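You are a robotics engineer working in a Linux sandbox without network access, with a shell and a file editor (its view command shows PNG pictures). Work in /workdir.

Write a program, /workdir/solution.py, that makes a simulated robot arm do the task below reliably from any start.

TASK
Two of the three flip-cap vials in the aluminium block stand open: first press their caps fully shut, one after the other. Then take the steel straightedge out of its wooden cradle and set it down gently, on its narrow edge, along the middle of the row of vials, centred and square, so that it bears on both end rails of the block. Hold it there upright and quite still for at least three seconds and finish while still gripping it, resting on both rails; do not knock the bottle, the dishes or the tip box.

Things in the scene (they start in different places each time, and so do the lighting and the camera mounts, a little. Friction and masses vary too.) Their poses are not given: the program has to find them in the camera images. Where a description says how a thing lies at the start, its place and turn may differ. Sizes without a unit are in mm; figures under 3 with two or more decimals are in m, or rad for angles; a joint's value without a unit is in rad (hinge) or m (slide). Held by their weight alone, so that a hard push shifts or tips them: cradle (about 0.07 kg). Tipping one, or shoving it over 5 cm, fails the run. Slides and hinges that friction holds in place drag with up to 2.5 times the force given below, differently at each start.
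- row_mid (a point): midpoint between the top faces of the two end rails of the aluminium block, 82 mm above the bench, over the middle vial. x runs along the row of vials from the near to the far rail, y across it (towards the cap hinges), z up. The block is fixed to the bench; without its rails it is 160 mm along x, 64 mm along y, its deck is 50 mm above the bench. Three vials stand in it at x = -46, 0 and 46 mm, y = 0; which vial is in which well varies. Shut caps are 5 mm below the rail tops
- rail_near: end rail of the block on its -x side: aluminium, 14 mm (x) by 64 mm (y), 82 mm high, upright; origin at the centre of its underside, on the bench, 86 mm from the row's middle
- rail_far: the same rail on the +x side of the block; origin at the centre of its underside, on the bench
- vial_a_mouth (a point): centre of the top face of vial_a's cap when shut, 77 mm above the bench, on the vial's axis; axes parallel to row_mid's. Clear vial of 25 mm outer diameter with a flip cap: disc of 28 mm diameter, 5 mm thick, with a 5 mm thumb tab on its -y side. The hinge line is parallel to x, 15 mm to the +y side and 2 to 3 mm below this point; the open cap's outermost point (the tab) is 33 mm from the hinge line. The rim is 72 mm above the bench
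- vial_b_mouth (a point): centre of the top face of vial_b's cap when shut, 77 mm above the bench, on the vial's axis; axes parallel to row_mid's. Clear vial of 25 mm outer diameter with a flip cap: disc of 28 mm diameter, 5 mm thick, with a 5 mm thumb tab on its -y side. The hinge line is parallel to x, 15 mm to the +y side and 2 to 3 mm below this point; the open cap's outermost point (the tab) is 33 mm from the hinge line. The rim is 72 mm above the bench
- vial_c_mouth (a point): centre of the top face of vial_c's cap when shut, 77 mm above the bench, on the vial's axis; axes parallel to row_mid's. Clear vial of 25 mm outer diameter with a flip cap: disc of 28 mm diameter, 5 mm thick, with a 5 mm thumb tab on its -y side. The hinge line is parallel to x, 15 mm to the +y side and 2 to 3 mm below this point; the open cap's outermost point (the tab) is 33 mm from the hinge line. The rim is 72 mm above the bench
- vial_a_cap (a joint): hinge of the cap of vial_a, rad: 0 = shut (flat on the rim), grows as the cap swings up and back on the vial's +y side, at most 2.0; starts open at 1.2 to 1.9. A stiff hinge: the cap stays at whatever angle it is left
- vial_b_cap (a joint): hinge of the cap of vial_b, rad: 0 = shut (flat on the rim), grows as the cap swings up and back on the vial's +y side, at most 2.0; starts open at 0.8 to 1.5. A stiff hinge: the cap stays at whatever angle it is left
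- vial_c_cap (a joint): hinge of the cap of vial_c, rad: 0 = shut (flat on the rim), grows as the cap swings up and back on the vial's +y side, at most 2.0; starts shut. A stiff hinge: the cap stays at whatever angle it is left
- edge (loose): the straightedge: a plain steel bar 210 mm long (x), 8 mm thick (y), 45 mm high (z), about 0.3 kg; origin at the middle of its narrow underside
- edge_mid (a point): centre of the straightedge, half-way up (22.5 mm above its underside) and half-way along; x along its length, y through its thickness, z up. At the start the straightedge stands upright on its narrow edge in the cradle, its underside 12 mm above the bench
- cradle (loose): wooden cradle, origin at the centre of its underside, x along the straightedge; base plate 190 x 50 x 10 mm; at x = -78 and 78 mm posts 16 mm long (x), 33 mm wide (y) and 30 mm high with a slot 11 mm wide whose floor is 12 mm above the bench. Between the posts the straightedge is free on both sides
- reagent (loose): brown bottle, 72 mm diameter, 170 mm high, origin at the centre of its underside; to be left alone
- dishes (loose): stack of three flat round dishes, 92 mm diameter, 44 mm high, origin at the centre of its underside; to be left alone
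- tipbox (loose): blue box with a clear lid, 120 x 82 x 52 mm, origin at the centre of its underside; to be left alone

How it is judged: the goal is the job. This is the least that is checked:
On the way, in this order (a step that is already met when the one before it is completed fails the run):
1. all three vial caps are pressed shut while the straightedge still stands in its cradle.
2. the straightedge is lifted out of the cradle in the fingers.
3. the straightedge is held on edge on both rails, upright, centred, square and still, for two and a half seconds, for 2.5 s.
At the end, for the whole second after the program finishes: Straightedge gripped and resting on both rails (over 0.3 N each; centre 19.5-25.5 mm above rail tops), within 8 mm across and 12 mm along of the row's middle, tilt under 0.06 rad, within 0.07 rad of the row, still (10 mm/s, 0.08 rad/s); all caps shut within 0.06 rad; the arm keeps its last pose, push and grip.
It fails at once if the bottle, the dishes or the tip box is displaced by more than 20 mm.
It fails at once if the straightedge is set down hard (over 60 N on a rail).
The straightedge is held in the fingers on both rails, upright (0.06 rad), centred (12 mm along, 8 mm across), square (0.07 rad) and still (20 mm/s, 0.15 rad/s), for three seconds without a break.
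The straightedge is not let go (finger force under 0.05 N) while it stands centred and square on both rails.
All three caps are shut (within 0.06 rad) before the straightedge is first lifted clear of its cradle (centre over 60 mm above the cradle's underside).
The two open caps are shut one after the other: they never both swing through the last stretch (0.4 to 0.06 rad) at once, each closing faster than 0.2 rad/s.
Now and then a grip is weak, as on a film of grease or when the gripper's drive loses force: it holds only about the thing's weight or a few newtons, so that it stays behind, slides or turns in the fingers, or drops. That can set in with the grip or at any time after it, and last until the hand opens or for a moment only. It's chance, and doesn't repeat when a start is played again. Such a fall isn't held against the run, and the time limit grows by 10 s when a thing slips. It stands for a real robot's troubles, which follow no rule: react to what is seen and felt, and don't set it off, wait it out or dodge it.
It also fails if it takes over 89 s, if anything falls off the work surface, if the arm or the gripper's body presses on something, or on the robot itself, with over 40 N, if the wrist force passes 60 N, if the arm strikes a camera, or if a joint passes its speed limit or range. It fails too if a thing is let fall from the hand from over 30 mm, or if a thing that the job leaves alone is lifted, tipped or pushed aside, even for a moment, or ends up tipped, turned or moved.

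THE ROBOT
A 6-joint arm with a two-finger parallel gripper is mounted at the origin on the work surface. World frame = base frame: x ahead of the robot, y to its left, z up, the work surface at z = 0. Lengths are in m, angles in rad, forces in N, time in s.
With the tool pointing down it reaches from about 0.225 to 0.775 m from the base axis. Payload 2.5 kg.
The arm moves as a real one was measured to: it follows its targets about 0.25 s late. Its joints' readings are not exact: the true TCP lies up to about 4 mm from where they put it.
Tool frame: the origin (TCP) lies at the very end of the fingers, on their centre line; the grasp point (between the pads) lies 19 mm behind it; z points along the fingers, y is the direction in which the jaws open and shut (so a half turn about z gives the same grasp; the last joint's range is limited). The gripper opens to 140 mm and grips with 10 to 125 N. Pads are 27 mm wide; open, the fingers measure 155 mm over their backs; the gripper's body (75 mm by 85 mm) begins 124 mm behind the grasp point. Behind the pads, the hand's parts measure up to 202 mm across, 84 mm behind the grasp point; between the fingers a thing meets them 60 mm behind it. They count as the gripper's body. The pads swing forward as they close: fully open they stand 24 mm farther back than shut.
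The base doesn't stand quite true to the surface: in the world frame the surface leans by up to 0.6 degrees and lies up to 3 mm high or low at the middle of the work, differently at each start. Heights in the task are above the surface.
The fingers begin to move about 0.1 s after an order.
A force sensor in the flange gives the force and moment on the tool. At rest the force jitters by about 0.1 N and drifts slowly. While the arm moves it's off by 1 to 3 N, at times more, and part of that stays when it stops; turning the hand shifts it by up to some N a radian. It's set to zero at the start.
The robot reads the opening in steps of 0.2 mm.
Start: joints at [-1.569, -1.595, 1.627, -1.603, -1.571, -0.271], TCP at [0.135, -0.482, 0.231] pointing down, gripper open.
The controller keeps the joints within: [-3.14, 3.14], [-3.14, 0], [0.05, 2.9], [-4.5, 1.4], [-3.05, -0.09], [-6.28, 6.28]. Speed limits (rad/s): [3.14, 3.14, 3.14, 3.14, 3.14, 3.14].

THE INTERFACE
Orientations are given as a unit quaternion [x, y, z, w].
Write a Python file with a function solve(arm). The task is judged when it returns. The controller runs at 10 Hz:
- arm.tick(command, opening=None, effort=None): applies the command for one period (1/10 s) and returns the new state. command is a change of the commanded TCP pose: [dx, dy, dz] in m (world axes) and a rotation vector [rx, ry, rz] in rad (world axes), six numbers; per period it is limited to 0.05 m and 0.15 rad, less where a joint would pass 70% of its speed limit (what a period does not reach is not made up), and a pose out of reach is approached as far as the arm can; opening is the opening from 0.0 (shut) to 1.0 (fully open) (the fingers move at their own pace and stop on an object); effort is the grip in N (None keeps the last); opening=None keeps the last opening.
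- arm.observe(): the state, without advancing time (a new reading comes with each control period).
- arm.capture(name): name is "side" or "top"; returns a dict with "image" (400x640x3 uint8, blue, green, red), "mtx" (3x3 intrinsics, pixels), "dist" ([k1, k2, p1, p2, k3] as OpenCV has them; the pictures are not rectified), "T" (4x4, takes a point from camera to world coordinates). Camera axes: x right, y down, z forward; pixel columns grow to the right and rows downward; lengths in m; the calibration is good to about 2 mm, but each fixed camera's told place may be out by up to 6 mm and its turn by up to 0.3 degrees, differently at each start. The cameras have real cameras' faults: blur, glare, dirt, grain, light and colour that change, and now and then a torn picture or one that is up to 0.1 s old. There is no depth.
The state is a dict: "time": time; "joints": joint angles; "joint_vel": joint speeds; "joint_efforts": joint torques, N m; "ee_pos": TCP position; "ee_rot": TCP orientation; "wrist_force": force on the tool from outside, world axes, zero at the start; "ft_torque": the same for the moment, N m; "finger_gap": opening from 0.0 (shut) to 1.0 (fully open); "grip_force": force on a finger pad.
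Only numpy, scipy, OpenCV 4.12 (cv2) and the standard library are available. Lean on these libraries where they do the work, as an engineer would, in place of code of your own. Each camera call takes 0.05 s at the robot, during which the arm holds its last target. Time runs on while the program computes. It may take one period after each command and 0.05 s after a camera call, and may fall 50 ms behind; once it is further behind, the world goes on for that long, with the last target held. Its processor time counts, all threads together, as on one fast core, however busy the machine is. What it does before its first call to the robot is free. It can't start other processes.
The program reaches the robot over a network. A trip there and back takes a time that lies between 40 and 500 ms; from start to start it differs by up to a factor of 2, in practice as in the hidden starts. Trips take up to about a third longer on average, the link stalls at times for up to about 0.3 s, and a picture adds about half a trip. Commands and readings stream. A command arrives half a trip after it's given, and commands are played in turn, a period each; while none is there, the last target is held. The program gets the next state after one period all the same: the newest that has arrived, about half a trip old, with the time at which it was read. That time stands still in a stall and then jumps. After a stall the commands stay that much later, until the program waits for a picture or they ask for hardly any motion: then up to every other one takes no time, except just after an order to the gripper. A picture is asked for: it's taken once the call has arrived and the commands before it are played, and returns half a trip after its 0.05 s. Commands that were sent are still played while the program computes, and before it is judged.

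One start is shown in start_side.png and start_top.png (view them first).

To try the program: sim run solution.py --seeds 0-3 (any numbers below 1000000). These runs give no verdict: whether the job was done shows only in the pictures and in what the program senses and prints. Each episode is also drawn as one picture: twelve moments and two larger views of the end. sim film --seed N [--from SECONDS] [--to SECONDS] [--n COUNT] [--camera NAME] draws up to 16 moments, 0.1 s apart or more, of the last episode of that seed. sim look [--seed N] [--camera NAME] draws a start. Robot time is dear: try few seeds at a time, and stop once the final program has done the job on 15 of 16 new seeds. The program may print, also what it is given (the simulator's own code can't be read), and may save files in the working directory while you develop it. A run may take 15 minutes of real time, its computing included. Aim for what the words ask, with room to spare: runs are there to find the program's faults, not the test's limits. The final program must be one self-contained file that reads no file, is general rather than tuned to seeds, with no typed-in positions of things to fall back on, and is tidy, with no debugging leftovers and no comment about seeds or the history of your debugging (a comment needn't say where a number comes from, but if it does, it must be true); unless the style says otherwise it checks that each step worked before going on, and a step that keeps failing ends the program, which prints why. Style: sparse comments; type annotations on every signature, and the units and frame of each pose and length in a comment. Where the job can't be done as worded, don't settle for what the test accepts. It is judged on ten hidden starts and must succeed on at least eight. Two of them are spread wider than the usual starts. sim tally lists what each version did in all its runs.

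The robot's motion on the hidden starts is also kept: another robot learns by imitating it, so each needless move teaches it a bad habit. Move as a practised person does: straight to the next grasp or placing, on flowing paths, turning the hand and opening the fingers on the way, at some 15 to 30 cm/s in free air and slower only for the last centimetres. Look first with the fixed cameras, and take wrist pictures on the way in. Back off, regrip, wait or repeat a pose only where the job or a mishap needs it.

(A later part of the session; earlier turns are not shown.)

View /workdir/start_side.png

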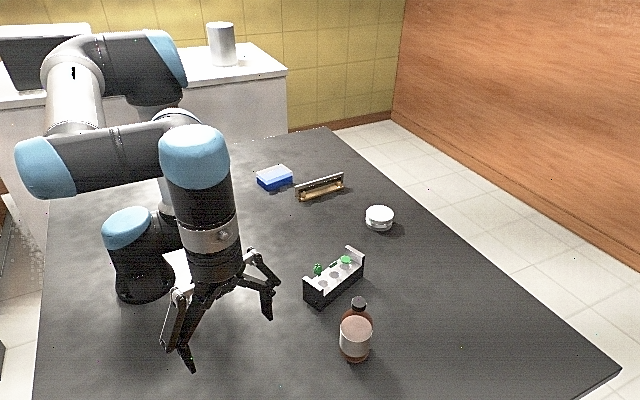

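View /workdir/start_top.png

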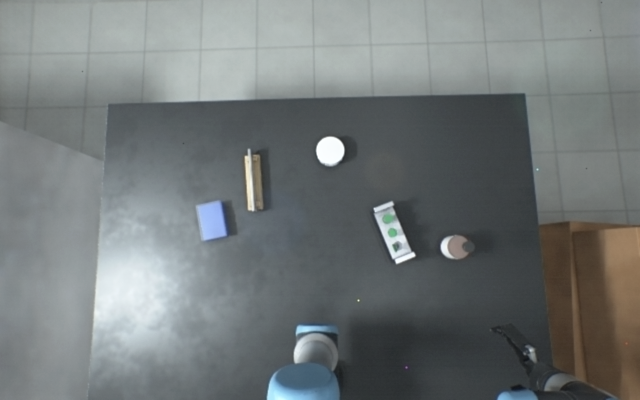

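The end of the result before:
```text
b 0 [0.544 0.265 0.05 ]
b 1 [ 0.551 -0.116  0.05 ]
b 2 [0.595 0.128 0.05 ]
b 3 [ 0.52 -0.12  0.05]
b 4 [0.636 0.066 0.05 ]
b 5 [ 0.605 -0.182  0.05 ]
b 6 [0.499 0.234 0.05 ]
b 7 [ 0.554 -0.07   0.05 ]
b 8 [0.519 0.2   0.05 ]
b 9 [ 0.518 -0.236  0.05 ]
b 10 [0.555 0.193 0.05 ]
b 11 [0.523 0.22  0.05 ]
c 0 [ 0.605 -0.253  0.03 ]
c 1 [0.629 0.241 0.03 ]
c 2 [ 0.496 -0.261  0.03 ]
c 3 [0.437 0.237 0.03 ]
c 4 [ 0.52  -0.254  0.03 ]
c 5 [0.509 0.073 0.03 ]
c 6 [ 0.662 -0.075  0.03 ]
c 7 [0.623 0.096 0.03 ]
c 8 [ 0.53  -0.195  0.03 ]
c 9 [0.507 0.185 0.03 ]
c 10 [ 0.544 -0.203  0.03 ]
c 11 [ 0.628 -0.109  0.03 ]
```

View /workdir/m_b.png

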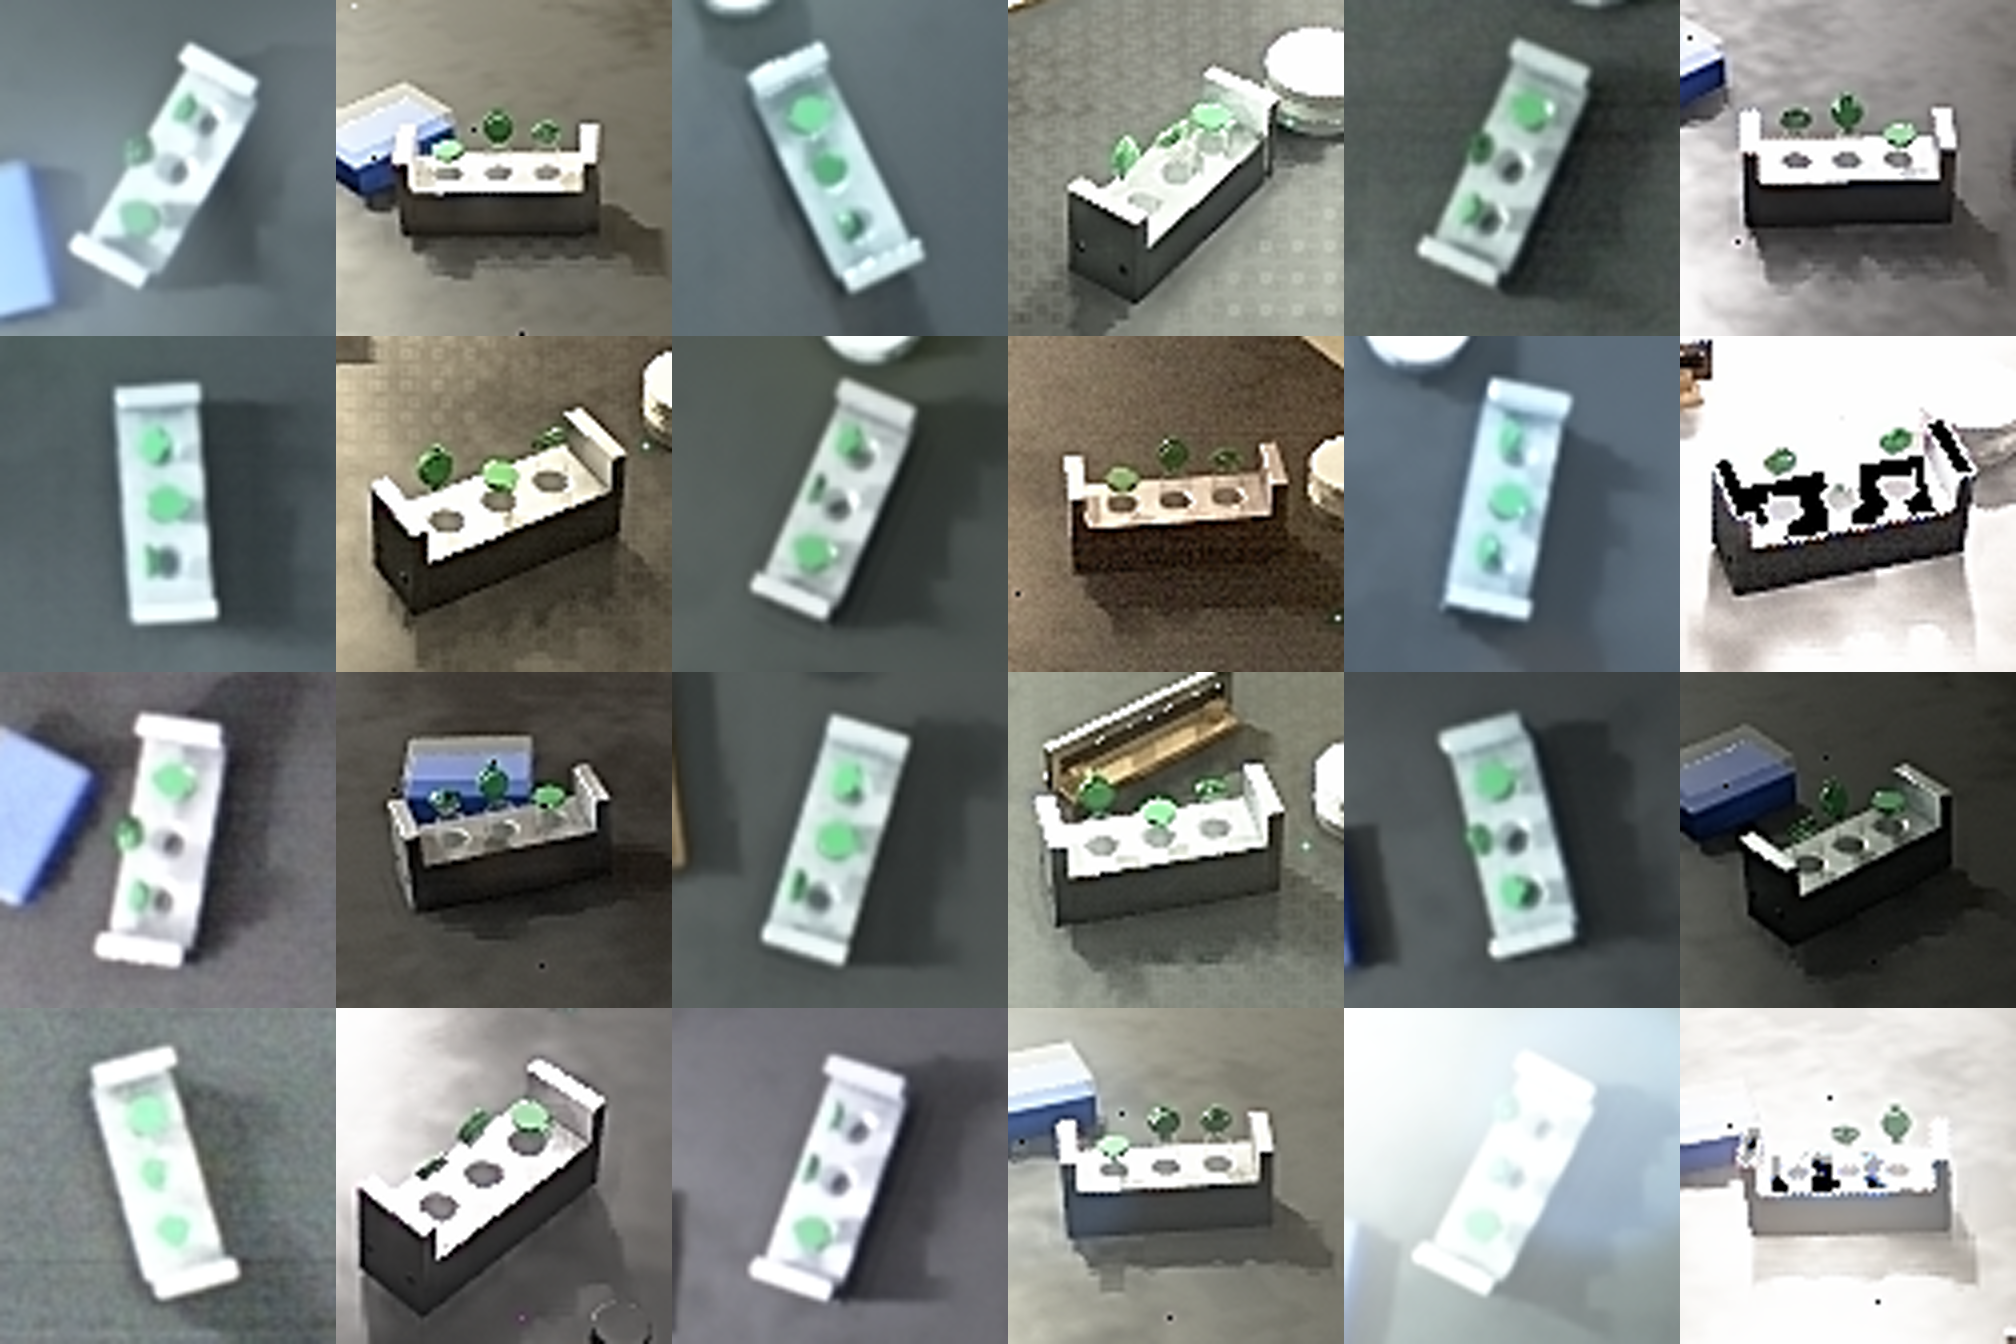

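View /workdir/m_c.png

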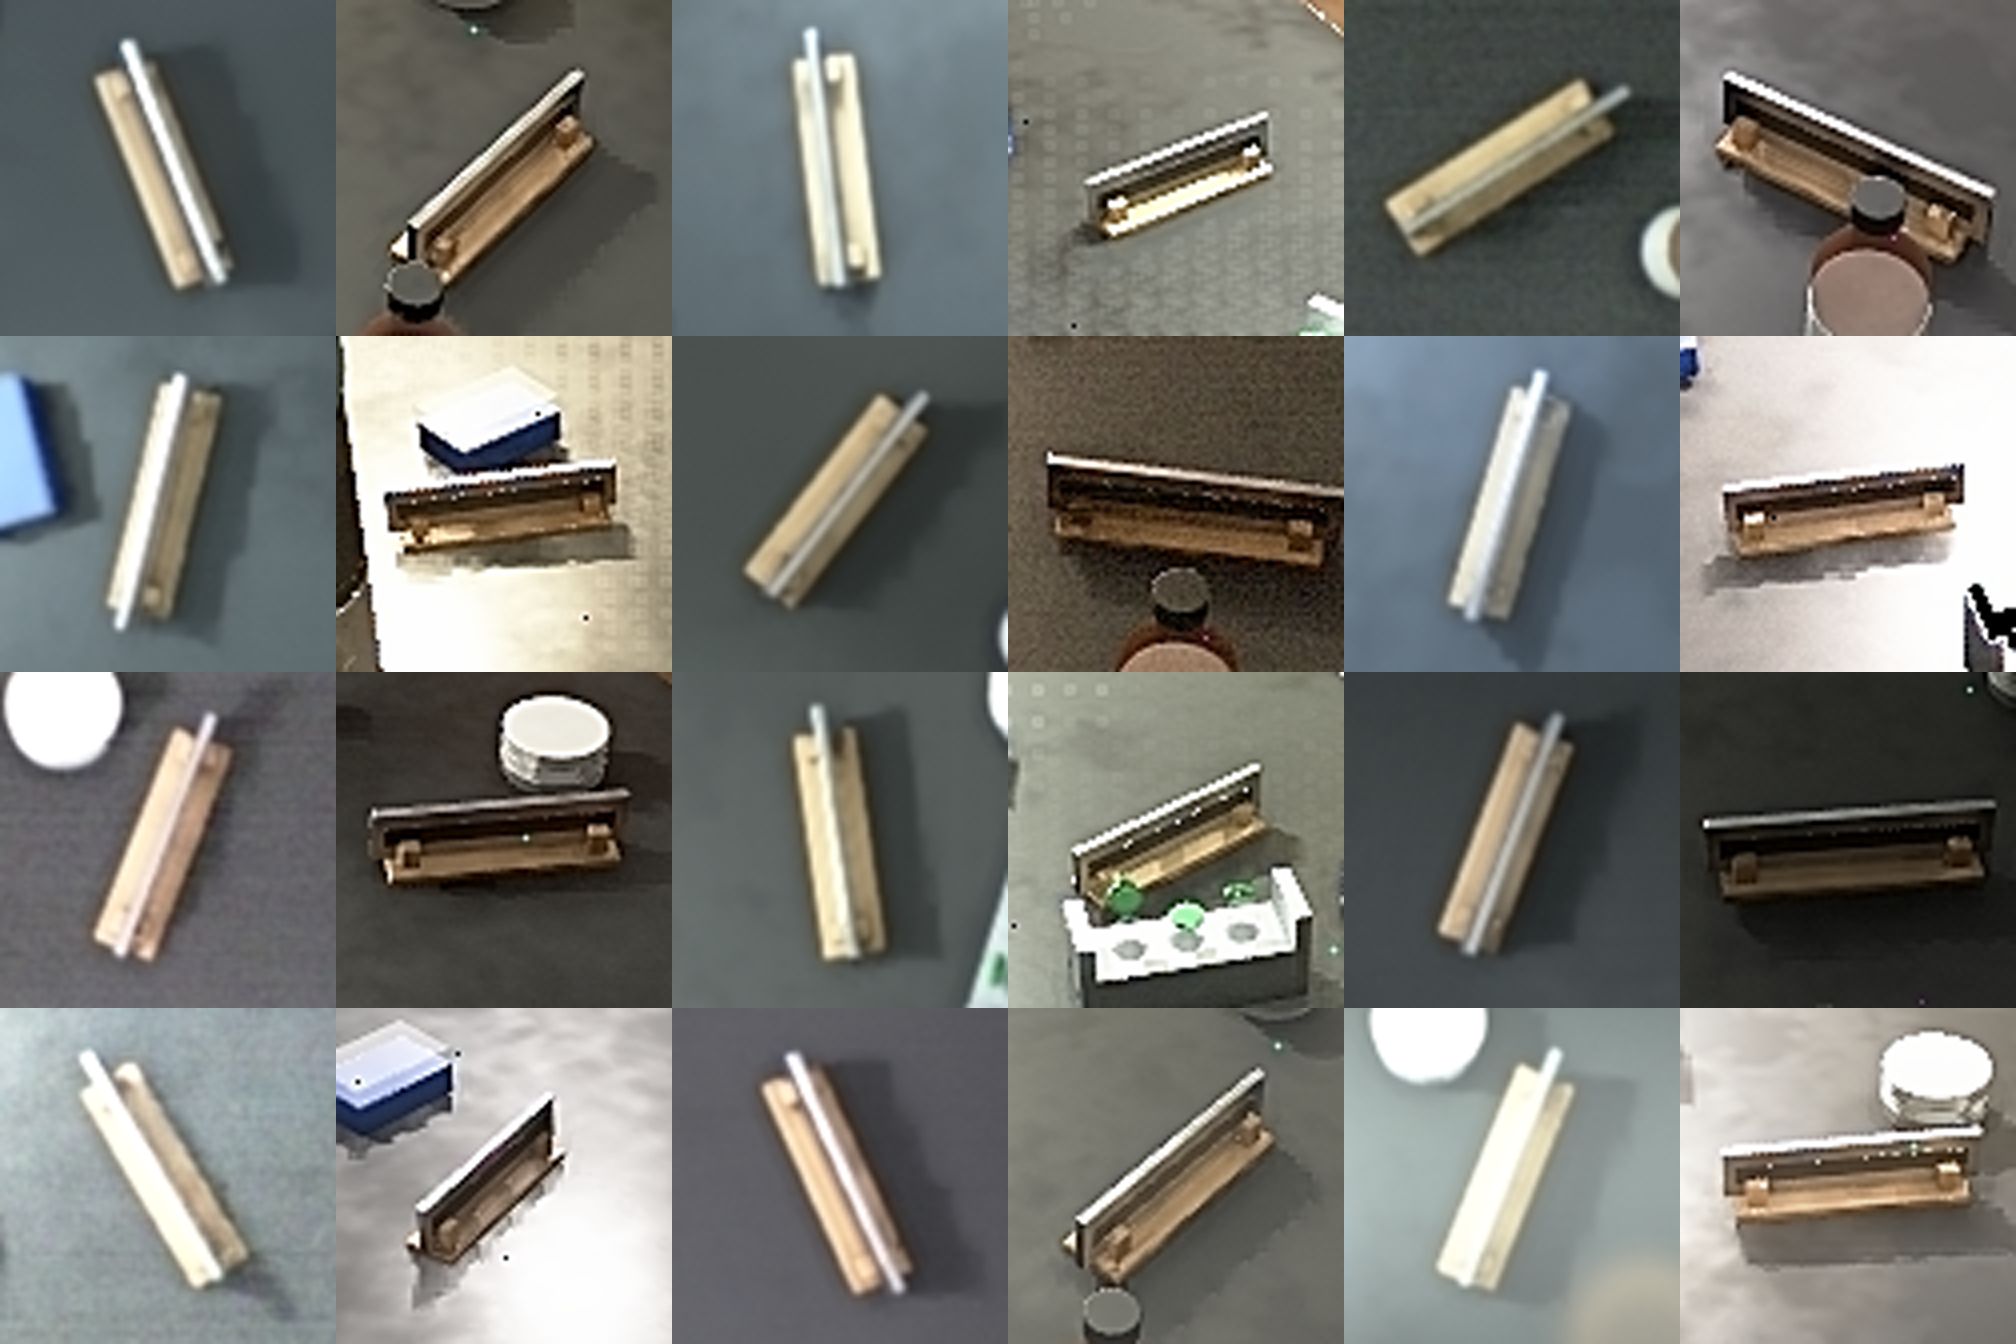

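```bash
cd /workdir; cat > vis.py <<'E'
from __future__ import annotations

from dataclasses import dataclass
from itertools import product
from typing import Any, Callable, Sequence

import cv2
import numpy as np
from scipy import ndimage
from scipy.interpolate import BSpline
from scipy.optimize import least_squares, minimize
from scipy.spatial.transform import Rotation

Array = np.ndarray
cv2.setNumThreads(1)

# Sizes in m, in each thing's own frame (origin at the centre of its underside).
RAIL_TOP = 0.082
RAIL_X = 0.086
CAP_TOP = 0.077
WELLS_X = (-0.046, 0.0, 0.046)
HINGE = np.array([0.0, 0.015, 0.0745])
BAR_HALF = 0.105
BAR_THICK = 0.008
BAR_HEIGHT = 0.045
SLOT_FLOOR = 0.012
BOTTLE_RADIUS = 0.036
BOTTLE_HEIGHT = 0.170
UP = np.array([0.0, 0.0, 1.0])


class Failure(Exception):
    """A step that cannot be completed."""


@dataclass
class Pose:
    pos: Array  # m, world
    rot: Rotation  # own frame to world

    @staticmethod
    def level(x: float, y: float, z: float, yaw: float) -> Pose:
        # x, y, z in m and yaw in rad, world
        return Pose(np.array([x, y, z]), Rotation.from_rotvec(yaw * UP))

    @property
    def yaw(self) -> float:
        # rad, world
        x_axis = self.rot.apply([1.0, 0.0, 0.0])
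        return float(np.arctan2(x_axis[1], x_axis[0]))

    def world(self, points: Any) -> Array:
        # m, own frame to world
        return self.rot.apply(points) + self.pos

    def local(self, points: Any) -> Array:
        # m, world to own frame
        return self.rot.apply(np.asarray(points) - self.pos, inverse=True)


def wrap(angle: float, period: float = 2 * np.pi) -> float:
    # rad
    return (angle + period / 2) % period - period / 2


# ---------------------------------------------------------------- shapes

class Shape:
    """Edges, cut into short strokes, and the boxes that hide them; m, own frame."""

    def __init__(self, edges: Sequence[Any], boxes: Sequence[Any], height: float) -> None:
        strokes = []
        for a, b in np.asarray(edges, float):
            count = 5 * max(1, round(np.linalg.norm(b - a) / 0.022))
            strokes.append(a + np.outer((np.arange(count) + 0.5) / count, b - a))
        self.strokes = np.vstack(strokes).reshape(-1, 5, 3)
        self.boxes = np.asarray(boxes, float).reshape(-1, 2, 3)
        self.centre = height * UP

    def seen_from(self, eye: Array) -> Array:
        # eye in m, own frame
        hidden = behind(self.strokes.reshape(-1, 3), eye, self.boxes).reshape(-1, 5)
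        return self.strokes[hidden.sum(1) < 2]


def behind(points: Array, eye: Array, boxes: Array) -> Array:
    """Which points a box (low and high corner) hides from the eye; m, all in one frame."""
    rays = (eye - points)[:, None, None] + 1e-12
    inner = boxes + np.array([[1e-4], [-1e-4]])
    crossings = (inner[None] - points[:, None, None]) / rays
    enter, leave = crossings.min(2).max(2), crossings.max(2).min(2)
    return (leave > np.maximum(enter, 0.0)).any(1)


def prism(profile: Sequence[tuple[float, float]], half_width: float) -> list[Any]:
    """Edges of an (x, z) outline drawn out along y; m, own frame."""
    edges = [((x, -half_width, z), (x, half_width, z)) for x, z in profile]
    for (x0, z0), (x1, z1) in zip(profile, np.roll(profile, 1, 0)):
        edges += [((x0, y, z0), (x1, y, z1)) for y in (-half_width, half_width)]
    return edges


def slab(half_x: float, half_y: float, low: float, high: float) -> tuple[list[Any], list[Any]]:
    """Edges and corners of a box centred on the z axis; m, own frame."""
    outline = [(-half_x, low), (half_x, low), (half_x, high), (-half_x, high)]
    return prism(outline, half_y), [((-half_x, -half_y, low), (half_x, half_y, high))]


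def block_shape() -> Shape:
    half = [(0.093, 0.0), (0.093, RAIL_TOP), (0.079, RAIL_TOP), (0.079, 0.05)]
    outline = half + [(-x, z) for x, z in reversed(half)]
    rails = [((x - 0.007, -0.032, 0.0), (x + 0.007, 0.032, RAIL_TOP)) for x in (-RAIL_X, RAIL_X)]
    return Shape(prism(outline, 0.032), rails + slab(0.093, 0.032, 0.0, 0.05)[1], 0.05)


def loaded_cradle_shape() -> Shape:
    plate_edges, plate = slab(0.095, 0.025, 0.0, 0.01)
    bar_edges, bar = slab(BAR_HALF, BAR_THICK / 2, SLOT_FLOOR, SLOT_FLOOR + BAR_HEIGHT)
    upper_edges = [e for e in bar_edges if max(e[0][2], e[1][2]) > SLOT_FLOOR]
    top_edges = [e for e in plate_edges if min(e[0][2], e[1][2]) > 0.0]
    return Shape(top_edges + upper_edges, plate + bar, 0.04)


BLOCK = block_shape()
LOADED_CRADLE = loaded_cradle_shape()
BAR = Shape(*slab(BAR_HALF, BAR_THICK / 2, 0.0, BAR_HEIGHT), 0.03)


# ---------------------------------------------------------------- vision

class View:
    """One camera's picture (the median of the given shots) and its told calibration."""

    def __init__(self, shots: Sequence[dict[str, Any]]) -> None:
        self.mtx = np.asarray(shots[0]["mtx"], float)
        self.dist = np.asarray(shots[0]["dist"], float)
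        to_world = np.asarray(shots[0]["T"], float)
        self.pose = Pose(to_world[:3, 3], Rotation.from_matrix(to_world[:3, :3]))
        self.image = np.median([shot["image"] for shot in shots], 0).astype(np.float32)
        smooth = cv2.GaussianBlur(self.image, (0, 0), 0.6)
        self.slopes = [cv2.Scharr(smooth, -1, *order, scale=1 / 32) for order in ((1, 0), (0, 1))]
        blue, green, red = cv2.split(smooth)
        self.green = (green - np.maximum(red, blue)) / np.sqrt(green + 20)
        self.warm = (red - blue) / np.sqrt(green + 20)

    def project(self, points: Array) -> Array:
        # m, world, to pixels
        local = self.pose.local(points.reshape(-1, 3))
        pixels = cv2.projectPoints(local, np.zeros(3), np.zeros(3), self.mtx, self.dist)[0]
        return pixels.reshape(*points.shape[:-1], 2)

    def on_plane(self, pixel: Array, height: float) -> Array:
        # the point in m, world, that is seen at this pixel and lies at z = height
        ray = cv2.undistortPoints(np.reshape(pixel, (1, 1, 2)).astype(float), self.mtx, self.dist)
        ray = self.pose.rot.apply([*ray.ravel(), 1.0])
        return self.pose.pos + ray * (height - self.pose.pos[2]) / ray[2]

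    def contrast(self, strokes: Array) -> Array:
        """Colour step across each stroke (..., points, 2), given in pixels."""
        along = strokes[..., -1, :] - strokes[..., 0, :]
        along = along / np.maximum(np.linalg.norm(along, axis=-1, keepdims=True), 2.0)
        du, dv = (sample(slope, strokes).mean(-2) for slope in self.slopes)
        return np.linalg.norm(du * along[..., 1:] - dv * along[..., :1], axis=-1)

    def match(self, strokes: Array) -> Array:
        return np.log1p(self.contrast(strokes) / 12).mean(-1)


def sample(image: Array, pixels: Array) -> Array:
    grid = pixels.reshape(len(pixels), -1, 2).astype(np.float32)
    values = cv2.remap(image, grid, None, cv2.INTER_CUBIC, borderMode=cv2.BORDER_REPLICATE)
    return values.reshape(pixels.shape[:-1] + image.shape[2:])


def search(view: View, shape: Shape, guess: Pose, reach: int, turns: Sequence[float]) -> tuple[Pose, float]:
    """Best pose at the guess's height within `reach` pixels and the given turns (rad, about world z)."""
    strokes = shape.seen_from(guess.local(view.pose.pos))
    shifts = np.array(list(product(range(-reach, reach + 1), repeat=2)), float)
    found = []
    for turn in turns:
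        rot = Rotation.from_rotvec(turn * UP) * guess.rot
        pixels = view.project(Pose(guess.pos, rot).world(strokes.reshape(-1, 3))).reshape(-1, 5, 2)
        scores = view.match(pixels[:, ::2] + shifts[:, None, None])
        found.append((scores.max(), shifts[scores.argmax()], rot))
    score, shift, rot = max(found, key=lambda item: item[0])
    centre = guess.world(shape.centre)
    moved = view.on_plane(view.project(centre) + shift, centre[2]) - centre
    return Pose(guess.pos + moved, rot), float(score)


def refine(view: View, shape: Shape, guess: Pose) -> tuple[Pose, float]:
    """Sub-pixel fit of x, y and yaw at the guess's height."""
    points = shape.seen_from(guess.local(view.pose.pos)).reshape(-1, 3)

    def posed(step: Array) -> Pose:
        # step: x, y in mm and yaw in 0.01 rad, world
        return Pose(guess.pos + [step[0] / 1e3, step[1] / 1e3, 0.0],
                    Rotation.from_rotvec(step[2] / 100 * UP) * guess.rot)

    def cost(step: Array) -> float:
        return -float(view.match(view.project(posed(step).world(points)).reshape(-1, 5, 2)))

    simplex = np.vstack([np.zeros(3), 2 * np.eye(3)]) - 0.5
    best = minimize(cost, np.zeros(3), method="Nelder-Mead",
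                    options={"initial_simplex": simplex, "xatol": 0.1, "fatol": 1e-3, "maxfev": 100})
    return posed(best.x), -best.fun


def bright_oblongs(top: View, count: int) -> list[Pose]:
    """Places within reach where a light oblong of the block's or cradle's size stands out."""
    cell, size, height = 0.004, 440, 0.03  # map cell in m, cells a side, map plane in m (world z)
    axis = (np.arange(size) - (size - 1) / 2) * cell
    coarse = axis.reshape(-1, 8).mean(1)
    nodes = np.stack(np.broadcast_arrays(coarse[None], coarse[:, None], height), -1)
    pixels = cv2.resize(top.project(nodes), (size, size), interpolation=cv2.INTER_LINEAR)
    plan = cv2.GaussianBlur(sample(top.image[..., 2].copy(), pixels), (0, 0), 1.0)
    middle = ((size - 1) / 2,) * 2
    yaws = np.arange(-90, 90, 6)
    maps = []
    for yaw in yaws:
        turn = cv2.getRotationMatrix2D(middle, float(yaw), 1.0)
        turned = cv2.warpAffine(plan, turn, (size, size))
        sides = []
        for order, window, half, direction in (((0, 1), (41, 1), 7, 0), ((1, 0), (3, 11), 24, 1)):
            slope = cv2.Sobel(turned, -1, *order, scale=1 / 8)
            rise = cv2.blur(slope / (np.abs(slope) + 4), window)
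            sides += [np.roll(rise, half, direction), -np.roll(rise, -half, direction)]
        score = sum(sides) + sides[0] + sides[1] + 2 * np.min(sides, 0)
        maps.append(cv2.warpAffine(score, turn, (size, size), flags=cv2.WARP_INVERSE_MAP | cv2.INTER_LINEAR))
    radius = np.hypot(axis[None], axis[:, None])
    best = np.max(maps, 0) * ((radius > 0.25) & (radius < 0.85) & (axis[None] > 0.1))
    rows, cols = np.nonzero((best == ndimage.maximum_filter(best, 15)) & (best > 0))
    order = np.argsort(-best[rows, cols])[:count]
    return [Pose.level(axis[c], axis[r], height, np.radians(yaws[np.argmax([m[r, c] for m in maps])]))
            for r, c in zip(rows[order], cols[order])]


def tint(view: View, colour: Array, pose: Pose, height: float, share: float) -> float:
    """How far the colour over a thing exceeds that around it; height in m, own frame."""
    grid = np.array(list(product(np.linspace(-0.07, 0.07, 29), np.linspace(-1, 1, 9), [height])))
    inside = sample(colour, view.project(pose.world(grid * [1, 0.02, 1])))
    around = sample(colour, view.project(pose.world(grid * [1.6, 0.08, 1])))
    return float(np.quantile(inside, 1 - share) - np.median(around))


def fit_both(top: View, side: View, shape: Shape, guess: Pose) -> list[tuple[Pose, float]]:
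    above = refine(top, shape, guess)
    return [above, refine(side, shape, search(side, shape, above[0], 7, [0.0])[0])]


def cap_points(well_x: float, angle: float) -> Array:
    """Rim points of a cap opened by `angle` (rad); m, block frame."""
    around = np.linspace(0, 2 * np.pi, 20, endpoint=False)
    disc = [(0.014 * np.cos(a), 0.014 * np.sin(a) - HINGE[1], z) for a in around for z in (-0.0025, 0.0025)]
    return Rotation.from_rotvec([-angle, 0.0, 0.0]).apply(disc) + HINGE + [well_x, 0.0, 0.0]


CAP_ANGLES = np.linspace(0.0, 2.0, 21)
CAP_OUTLINES = np.array([[cap_points(x, angle) for angle in CAP_ANGLES] for x in WELLS_X])


def cap_evidence(view: View, block: Pose) -> Array:
    """Green area less other area, in pixels, under each well's cap at each of CAP_ANGLES."""
    outlines = view.project(block.world(CAP_OUTLINES.reshape(-1, 3))).reshape(*CAP_OUTLINES.shape[:3], 2)
    low, high = outlines.reshape(-1, 2).min(0) - 2, outlines.reshape(-1, 2).max(0) + 2
    zoom = 4
    grid = np.stack(np.meshgrid(*(np.arange(a, b, 1 / zoom) for a, b in zip(low, high))), -1)
    green = sample(view.green, grid)
    floor = np.median(green)
    vote = np.clip((green - floor) / max(0.6 * (np.quantile(green, 0.98) - floor), 0.4), 0, 1) - 0.4
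    evidence = np.zeros(outlines.shape[:2])
    for index in np.ndindex(evidence.shape):
        hull = cv2.convexHull(np.round((outlines[index] - low) * zoom).astype(np.int32))
        mask = cv2.fillConvexPoly(np.zeros(vote.shape, np.uint8), hull, 1)
        evidence[index] = vote[mask > 0].sum() / zoom ** 2
    return evidence
E
cat > tv.py <<'E'
import pickle,time,sys
from vis import *
np.set_printoptions(precision=3,suppress=True,linewidth=200)
def crop(v,shape,p,Z=4,S=84):
    c=np.round(v.project(p.world(shape.centre)))+.5
    im=cv2.resize(cv2.getRectSubPix(v.image.astype(np.uint8),(S,S),tuple(c)),None,fx=Z,fy=Z,interpolation=cv2.INTER_CUBIC)
    for q in v.project(p.world(shape.seen_from(p.local(v.pose.pos)).reshape(-1,3))):
        cv2.circle(im,tuple(np.round((q-c+S/2)*Z-.5).astype(int)),1,(0,0,255),-1)
    return im
if __name__=='__main__':
  T={0:[],1:[]}
  for i in range(12):
    d=pickle.load(open(f'data/s{i}.pkl','rb')); t=time.process_time()
    top,side=View(d['top']),View(d['side'])
    c=bright_oblongs(top,5); t1=time.process_time()-t
    print('seed',i)
    for k,(shape,col,h,sh) in enumerate(((BLOCK,'green',.08,.1),(LOADED_CRADLE,'warm',.01,.4))):
        R=[]
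        for g in c:
            p=top.on_plane(top.project(g.pos),(.06,.01)[k]); p[2]=0
            p,s=search(top,shape,Pose(p,g.rot),3,[-.05,0,.05]); R.append((p,s,tint(top,getattr(top,col),p,h,sh)))
        print('  ',[(round(s,2),round(u,2)) for p,s,u in R])
        p=max(R,key=lambda r:r[1]*np.clip(r[2],0,1))[0]
        (a,sa),(b,sb)=fit_both(top,side,shape,p)
        print('  ',a.pos,round(a.yaw,3),a.local(b.pos)*1e3,round(b.yaw-a.yaw,3),round(sa,2),round(sb,2))
        if k==0:
            for v,p in((top,a),(side,b)):
                e=cap_evidence(v,p); print('     caps',CAP_ANGLES[e.argmax(1)],e.max(1),e[:,0]-e[:,8:].max(1))
        T[k]+=[crop(top,shape,a),crop(side,shape,b)]
    print('   time',t1,time.process_time()-t)
  for k in T: cv2.imwrite(f'm_{"bc"[k]}.png',np.vstack([np.hstack(T[k][i:i+6]) for i in range(0,24,6)]))
E
python3 tv.py
```

View /workdir/m_b.png

View /workdir/m_c.png

```text
seed 0
   [(0.71, 0.39), (1.28, 1.38), (0.62, 0.66), (0.65, 0.51), (0.55, 0.2)]
   [0.541 0.259 0.   ] -0.484 [-3.41  -6.253 -0.   ] 0.0 1.3 1.73
     caps [0.  2.  0.8] [36.962 22.241 23.317] [ 17.499 -44.577 -12.797]
     caps [0.  1.9 1.2] [13.626 26.566 14.411] [ 15.858 -34.607 -24.016]
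   [(1.91, 3.61), (0.97, 0.32), (0.69, 0.25), (0.56, -0.29), (0.37, 1.12)]
   [ 0.605 -0.253  0.   ] 0.36 [-5.306 -2.601  0.   ] -0.001 1.92 2.1
   time 0.22409300799999987 0.31900522099999984
seed 1
   [(0.79, 0.87), (1.56, 2.81), (0.57, 0.89), (0.45, 0.3), (0.5, 0.25)]
   [ 0.549 -0.112  0.   ] 0.448 [ -5.129 -10.162   0.   ] -0.002 1.6 1.71
     caps [1.4 0.8 0.3] [ 6.639 31.231 39.732] [-15.924  -4.181   2.949]
     caps [1.7 0.7 0. ] [29.215 14.702 29.179] [-46.268 -13.493  20.306]
   [(1.6, 3.22), (0.93, -0.55), (1.26, 3.14), (0.44, 1.53), (0.38, 1.49)]
   [0.632 0.248 0.   ] 0.16 [ -2.901 -15.723  -0.   ] 0.002 1.66 1.99
   time 0.1775141440000001 0.2685008200000001
seed 2
   [(0.85, -0.53), (1.53, 2.16), (0.84, 0.22), (0.69, 0.28), (0.47, 0.1)]
   [ 0.595  0.129 -0.   ] -0.402 [2.481 5.143 0.   ] -0.002 1.56 2.02
     caps [0.8 1.9 0. ] [16.853 17.06  38.389] [-10.768 -36.345  15.047]
     caps [1.2 1.9 0. ] [ 8.855 27.959 19.103] [-21.975 -37.842  15.199]
   [(1.34, 3.79), (0.96, -0.47), (0.63, 0.2), (0.65, 1.31), (0.85, 0.07)]
   [ 0.498 -0.258  0.   ] -1.018 [1.478 3.926 0.   ] -0.003 1.42 2.04
   time 0.177980668 0.2750452910000001
seed 3
   [(0.68, 0.29), (1.69, 2.8), (0.96, 2.8), (0.55, 0.3), (1.02, 1.95)]
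   [ 0.516 -0.119  0.   ] 0.089 [ 2.104 -1.946 -0.   ] 0.003 1.72 1.96
     caps [1.7 0.2 0.8] [ 3.594 37.41  29.805] [-22.01    5.76   -5.144]
     caps [1.8 0.  0.9] [35.701 31.211  4.601] [-48.373  26.414 -19.024]
   [(1.51, 3.94), (0.95, -0.33), (0.69, -0.31), (0.37, 1.37), (0.7, -0.03)]
   [0.438 0.244 0.   ] -0.207 [ 2.471 -7.607 -0.   ] 0.015 1.53 1.98
   time 0.17880663499999994 0.2751237409999998
seed 4
   [(0.89, -0.51), (1.68, 2.26), (0.91, 0.76), (0.47, 0.01), (0.25, 0.15)]
   [0.636 0.068 0.   ] -0.429 [ 4.039 -1.593  0.   ] 0.004 1.7 1.83
     caps [0.  1.4 0.7] [35.882 -0.016 25.816] [ 14.204 -20.052  -6.442]
     caps [0.  1.6 1. ] [22.654 27.246 12.332] [ 16.48  -34.89  -22.645]
   [(1.42, 3.54), (1.06, -0.26), (0.86, -0.12), (0.91, 0.08), (0.32, 0.05)]
   [ 0.525 -0.258  0.   ] -0.7 [ 6.797  1.669 -0.   ] 0.002 1.48 2.0
   time 0.18650920299999996 0.2803734809999998
seed 5
   [(1.65, 2.39), (0.67, 1.21), (0.54, 1.16), (0.54, 1.1), (0.83, 1.17)]
   [ 0.604 -0.179  0.   ] -0.207 [-1.454  1.361 -0.   ] -0.011 1.67 2.05
     caps [1.2 0.  1.2] [16.591 36.01  19.032] [-15.595   7.494 -13.06 ]
     caps [1.2 0.7 1.2] [15.363 -8.525 22.059] [-34.179 -13.491 -39.765]
   [(0.96, -0.48), (1.42, 2.84), (0.46, 2.55), (0.45, 2.48), (0.53, 0.05)]
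   [0.513 0.074 0.   ] -0.28 [-2.57  -1.696 -0.   ] 0.005 1.47 2.04
   time 0.172846249 0.2673393759999998
seed 6
   [(0.93, -0.53), (1.5, 2.17), (0.85, 2.08), (0.8, 0.34), (0.55, 0.39)]
   [0.496 0.235 0.   ] -0.115 [ 3.31   9.829 -0.   ] -0.017 1.53 1.59
     caps [0.8 2.  0. ] [14.795 29.893 36.431] [ -9.867 -50.592  18.377]
     caps [0.8 1.6 0. ] [-3.125  8.498 20.862] [ -8.023 -20.558  10.779]
   [(1.57, 3.2), (0.98, -0.12), (0.94, 0.18), (0.55, 0.01), (0.57, 0.57)]
   [ 0.662 -0.074  0.   ] -0.351 [ 0.134 10.316  0.   ] -0.007 1.62 1.73
   time 0.18663031300000021 0.27872205800000005
seed 7
   [(1.72, 2.87), (0.84, -0.39), (1.16, 2.98), (0.88, 0.03), (0.54, 0.04)]
   [ 0.55  -0.069  0.   ] -0.273 [-6.072  4.407 -0.   ] 0.004 1.74 1.81
     caps [1.8 0.2 0.8] [ 7.381 38.487 29.619] [-28.105   8.919  -5.067]
     caps [1.6 0.  1.1] [32.873 25.298 18.307] [-42.806  15.27  -23.647]
   [(0.93, -0.53), (1.51, 3.8), (0.92, -0.47), (0.57, 0.08), (0.44, 0.41)]
   [0.624 0.098 0.   ] 0.176 [-1.123  6.591 -0.   ] 0.012 1.61 1.91
   time 0.17547705199999974 0.2679160519999999
seed 8
   [(0.86, -0.12), (1.58, 2.73), (0.84, 1.69), (0.46, 0.3), (0.48, 0.26)]
   [0.519 0.2   0.   ] 0.283 [-4.066 -9.675  0.   ] -0.012 1.63 1.52
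     caps [0.5 2.  0. ] [30.949 19.93  37.072] [  2.444 -39.014  14.528]
     caps [0.9 1.8 0. ] [ 9.338 26.052 22.029] [ -9.579 -33.856  14.534]
   [(1.51, 3.48), (1.02, -0.62), (0.71, -0.4), (0.97, 0.05), (0.98, 0.02)]
   [ 0.531 -0.195  0.   ] -0.355 [ 1.586 -5.486 -0.   ] -0.003 1.6 1.65
   time 0.17683449299999987 0.27045316399999964
seed 9
   [(0.77, 0.13), (1.52, 1.97), (0.63, 0.14), (0.59, 0.46), (0.47, 0.15)]
   [ 0.518 -0.231  0.   ] 0.279 [-11.587   3.862   0.   ] 0.001 1.56 1.76
     caps [1.1 1.3 0.5] [27.529 22.333 40.164] [-10.753 -16.705   1.107]
     caps [1.  1.4 0. ] [-1.021 21.678 38.202] [-20.244 -41.39   29.817]
   [(1.37, 2.73), (0.84, 0.05), (0.45, 0.13), (0.54, 1.56), (0.43, 0.75)]
   [0.511 0.193 0.   ] 0.569 [-27.871  -1.586  -0.   ] -0.001 1.42 1.97
   time 0.18117185699999983 0.2722595459999999
seed 10
   [(0.83, -0.26), (1.49, 1.37), (0.68, 1.34), (0.72, 0.55), (0.4, 0.05)]
   [0.551 0.197 0.   ] -0.366 [-0.171  9.924  0.   ] 0.008 1.54 1.97
     caps [0.  1.2 1.2] [35.177  3.614  0.476] [ 17.369 -19.374 -16.106]
     caps [0.1 1.8 1.4] [19.096 25.614 17.661] [ 11.288 -34.781 -29.726]
   [(1.84, 4.24), (1.02, -0.08), (0.74, -0.02), (0.72, -0.01), (0.74, 2.0)]
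   [ 0.543 -0.205  0.   ] 0.374 [ 6.79   3.575 -0.   ] -0.001 1.88 2.05
   time 0.1830712590000001 0.2826437679999998
seed 11
   [(0.7, -0.15), (0.66, 0.17), (0.65, 0.06), (0.37, 0.2), (0.46, 0.13)]
   [0.522 0.22  0.   ] -0.473 [ 3.526  2.223 -0.   ] 0.06 0.66 1.45
     caps [0.  1.3 1.3] [21.332 -7.999 -5.652] [ 19.37  -17.373 -19.372]
     caps [0.6 1.  2. ] [-5.916  9.3   25.46 ] [ -4.905 -18.826 -34.03 ]
   [(1.22, 1.72), (0.46, 0.5), (0.44, 0.52), (0.35, 0.41), (0.3, 0.65)]
   [ 0.63  -0.108  0.   ] -0.384 [5.929 3.882 0.   ] 0.043 1.28 1.88
   time 0.17134783399999964 0.2669715409999993
```

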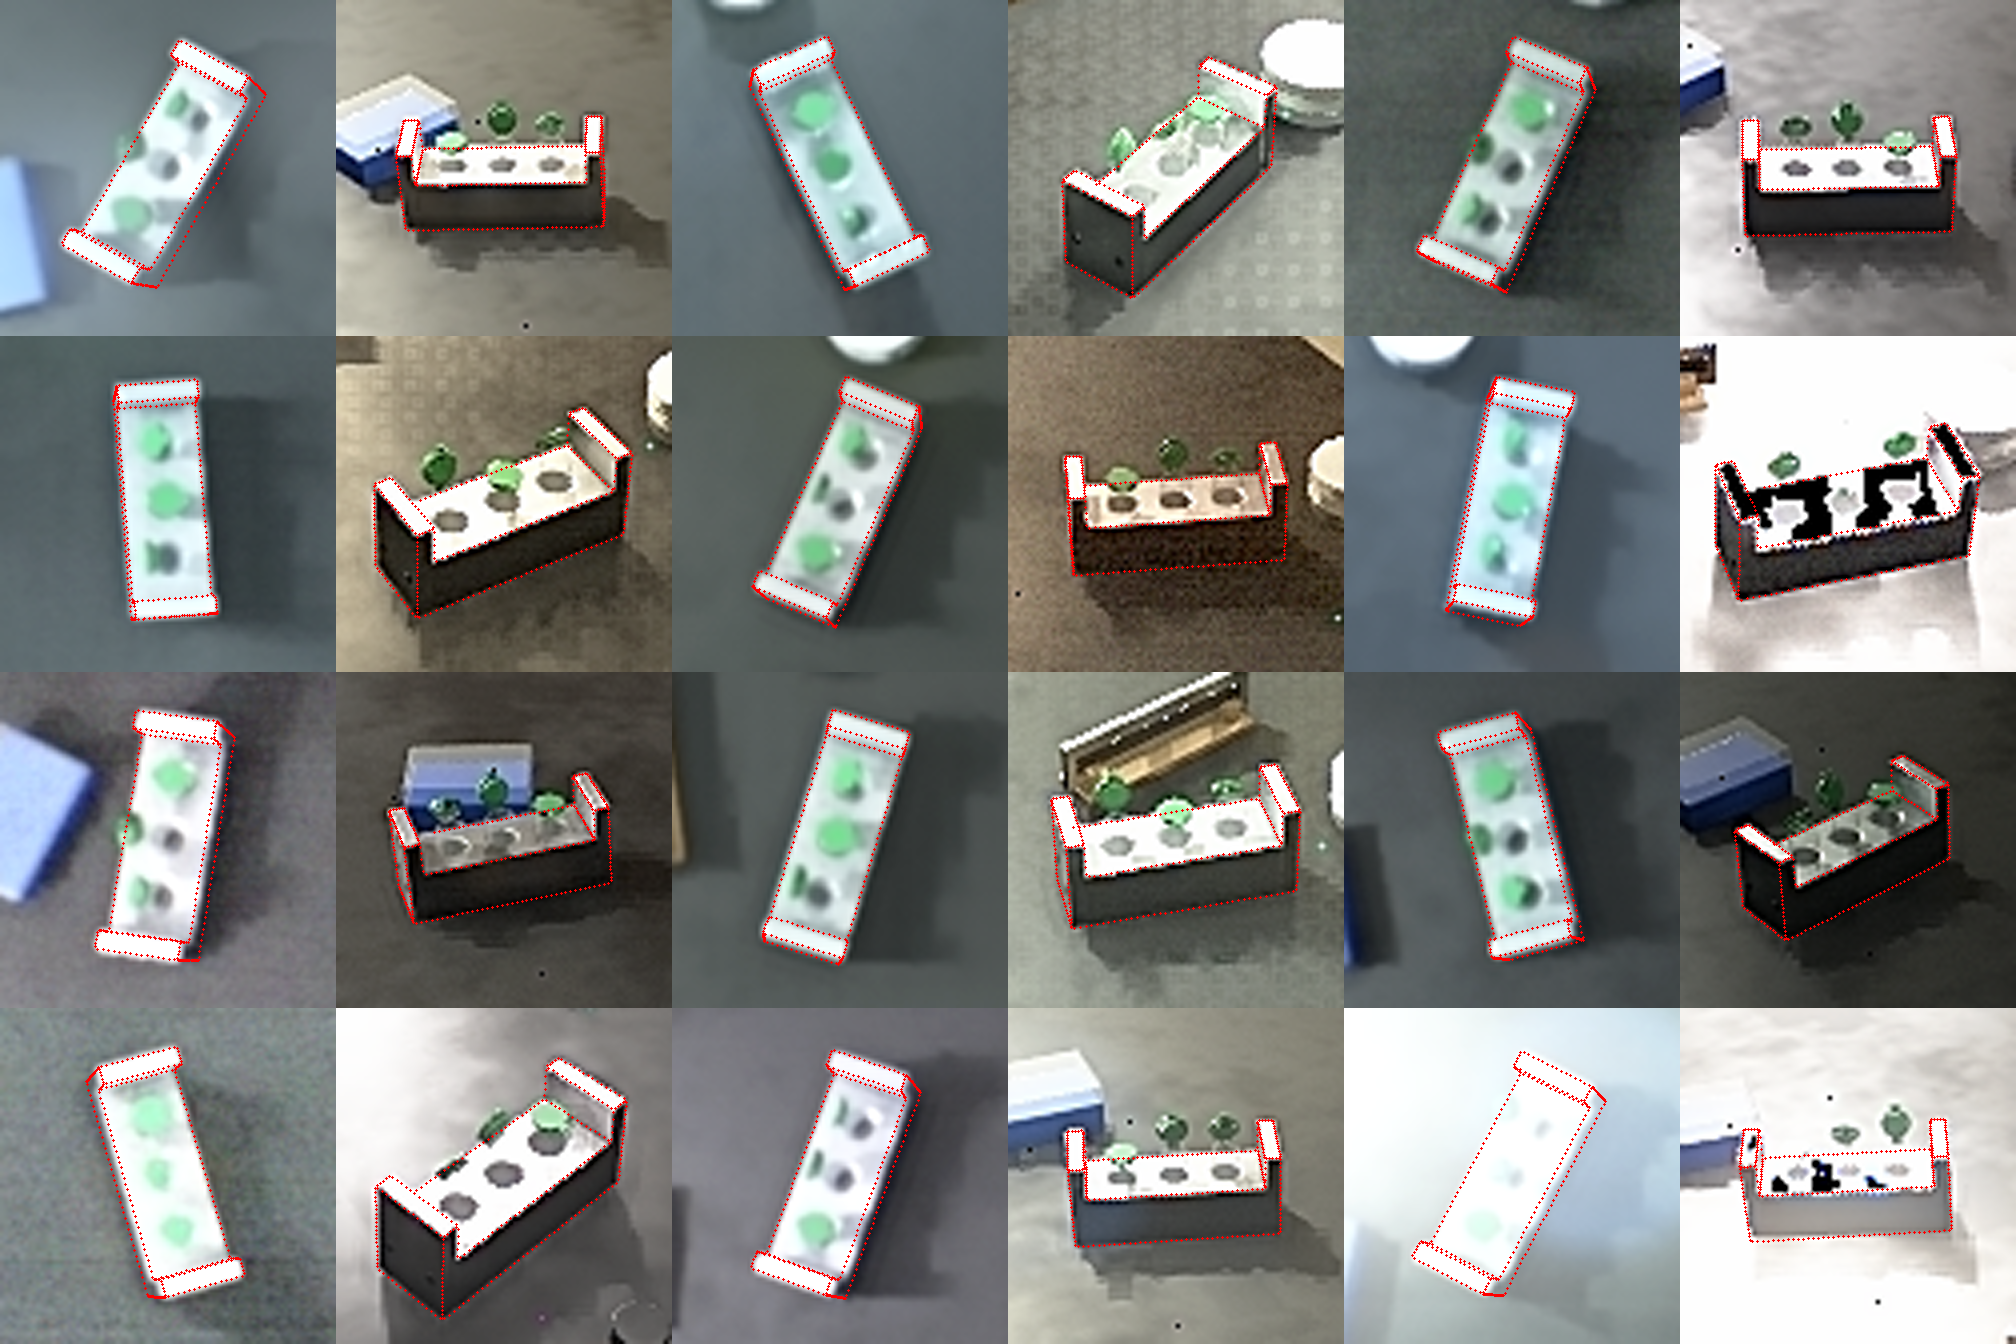

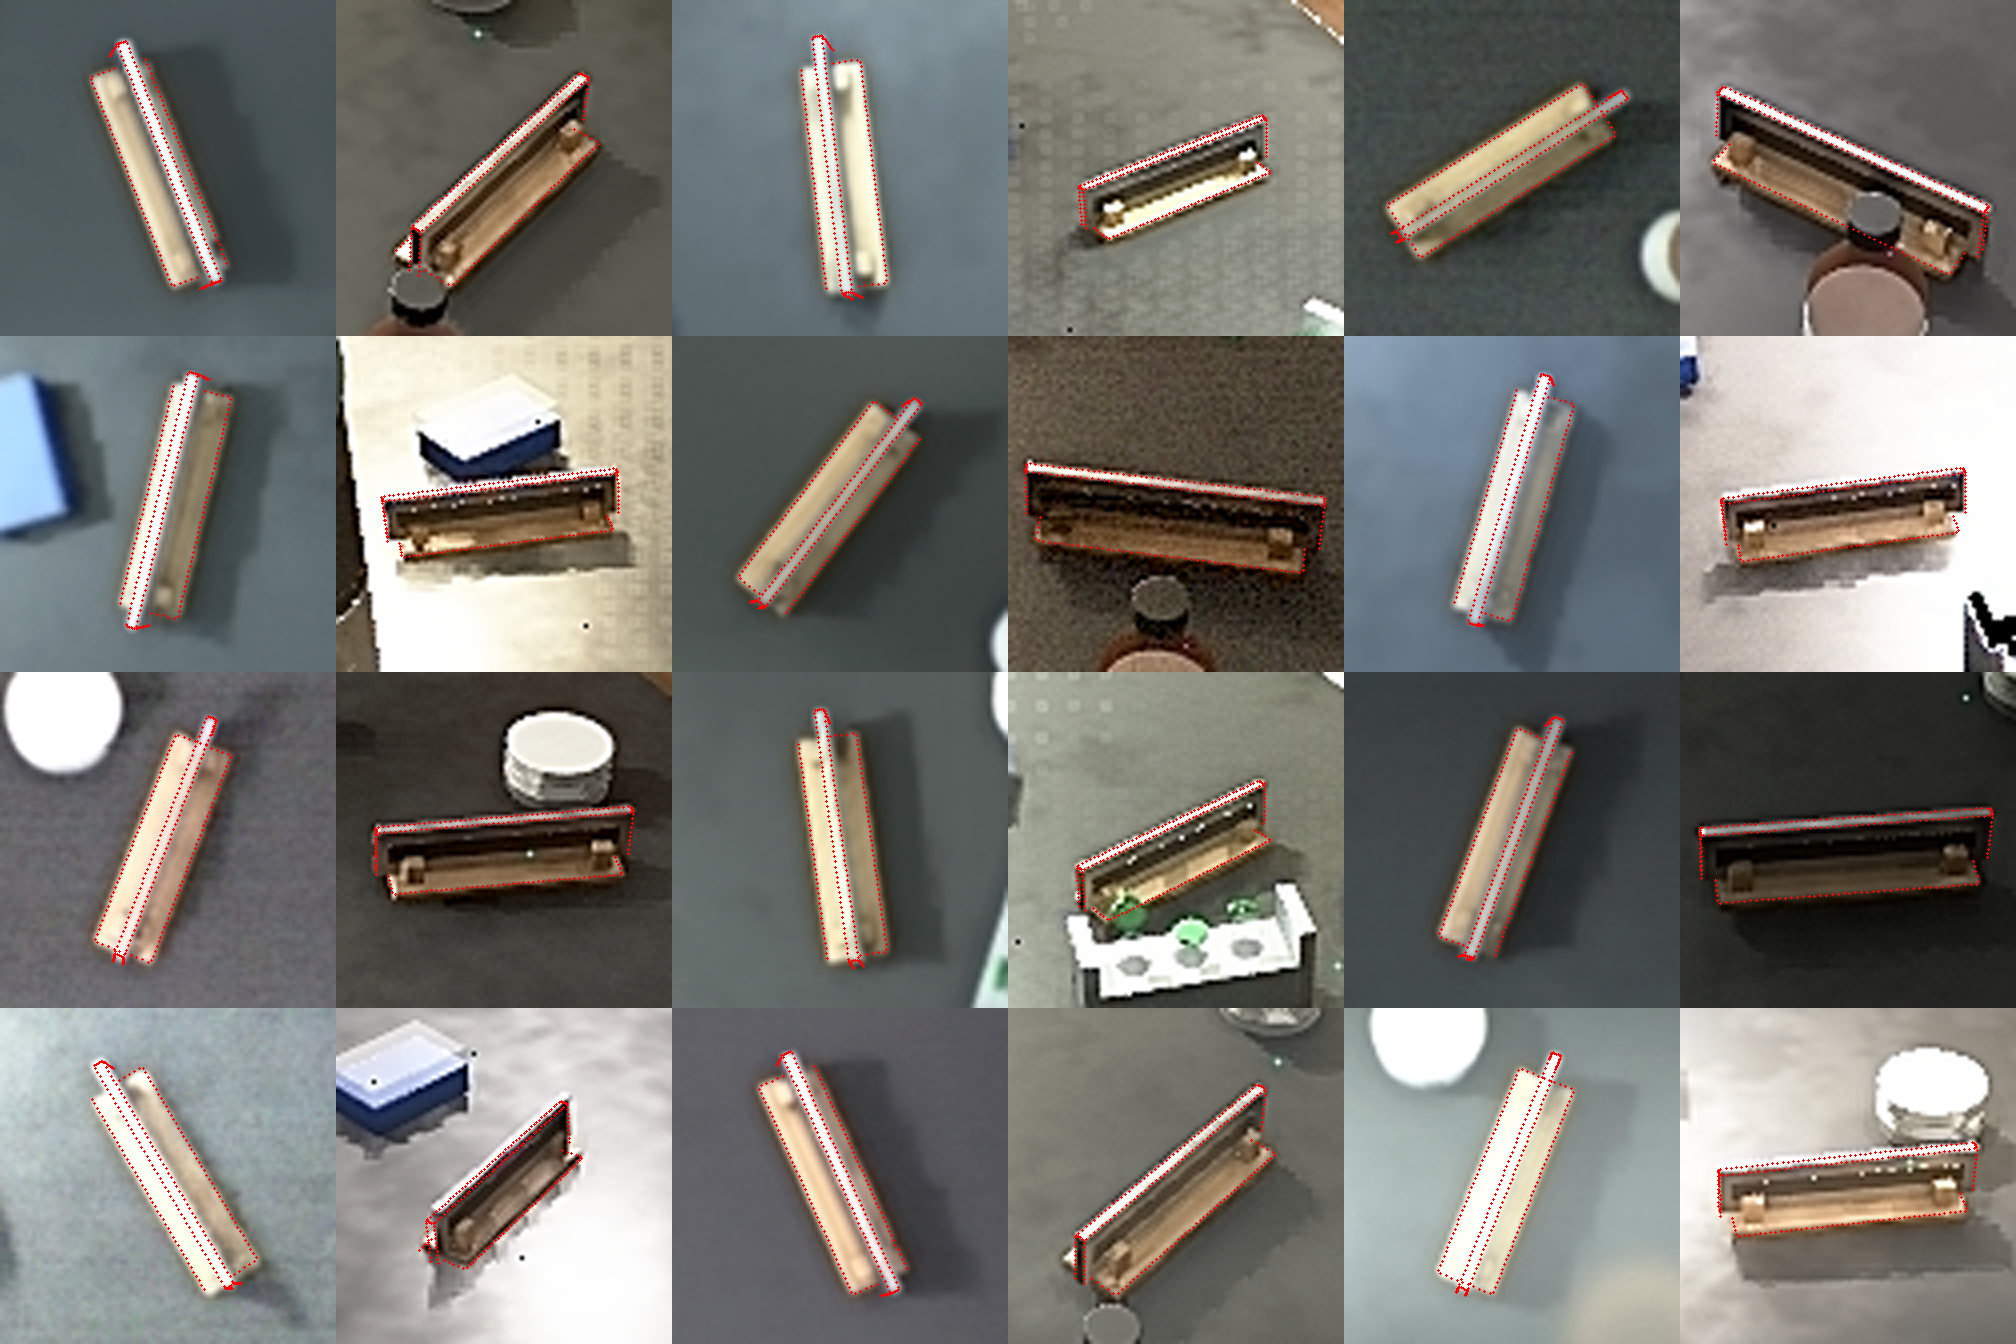

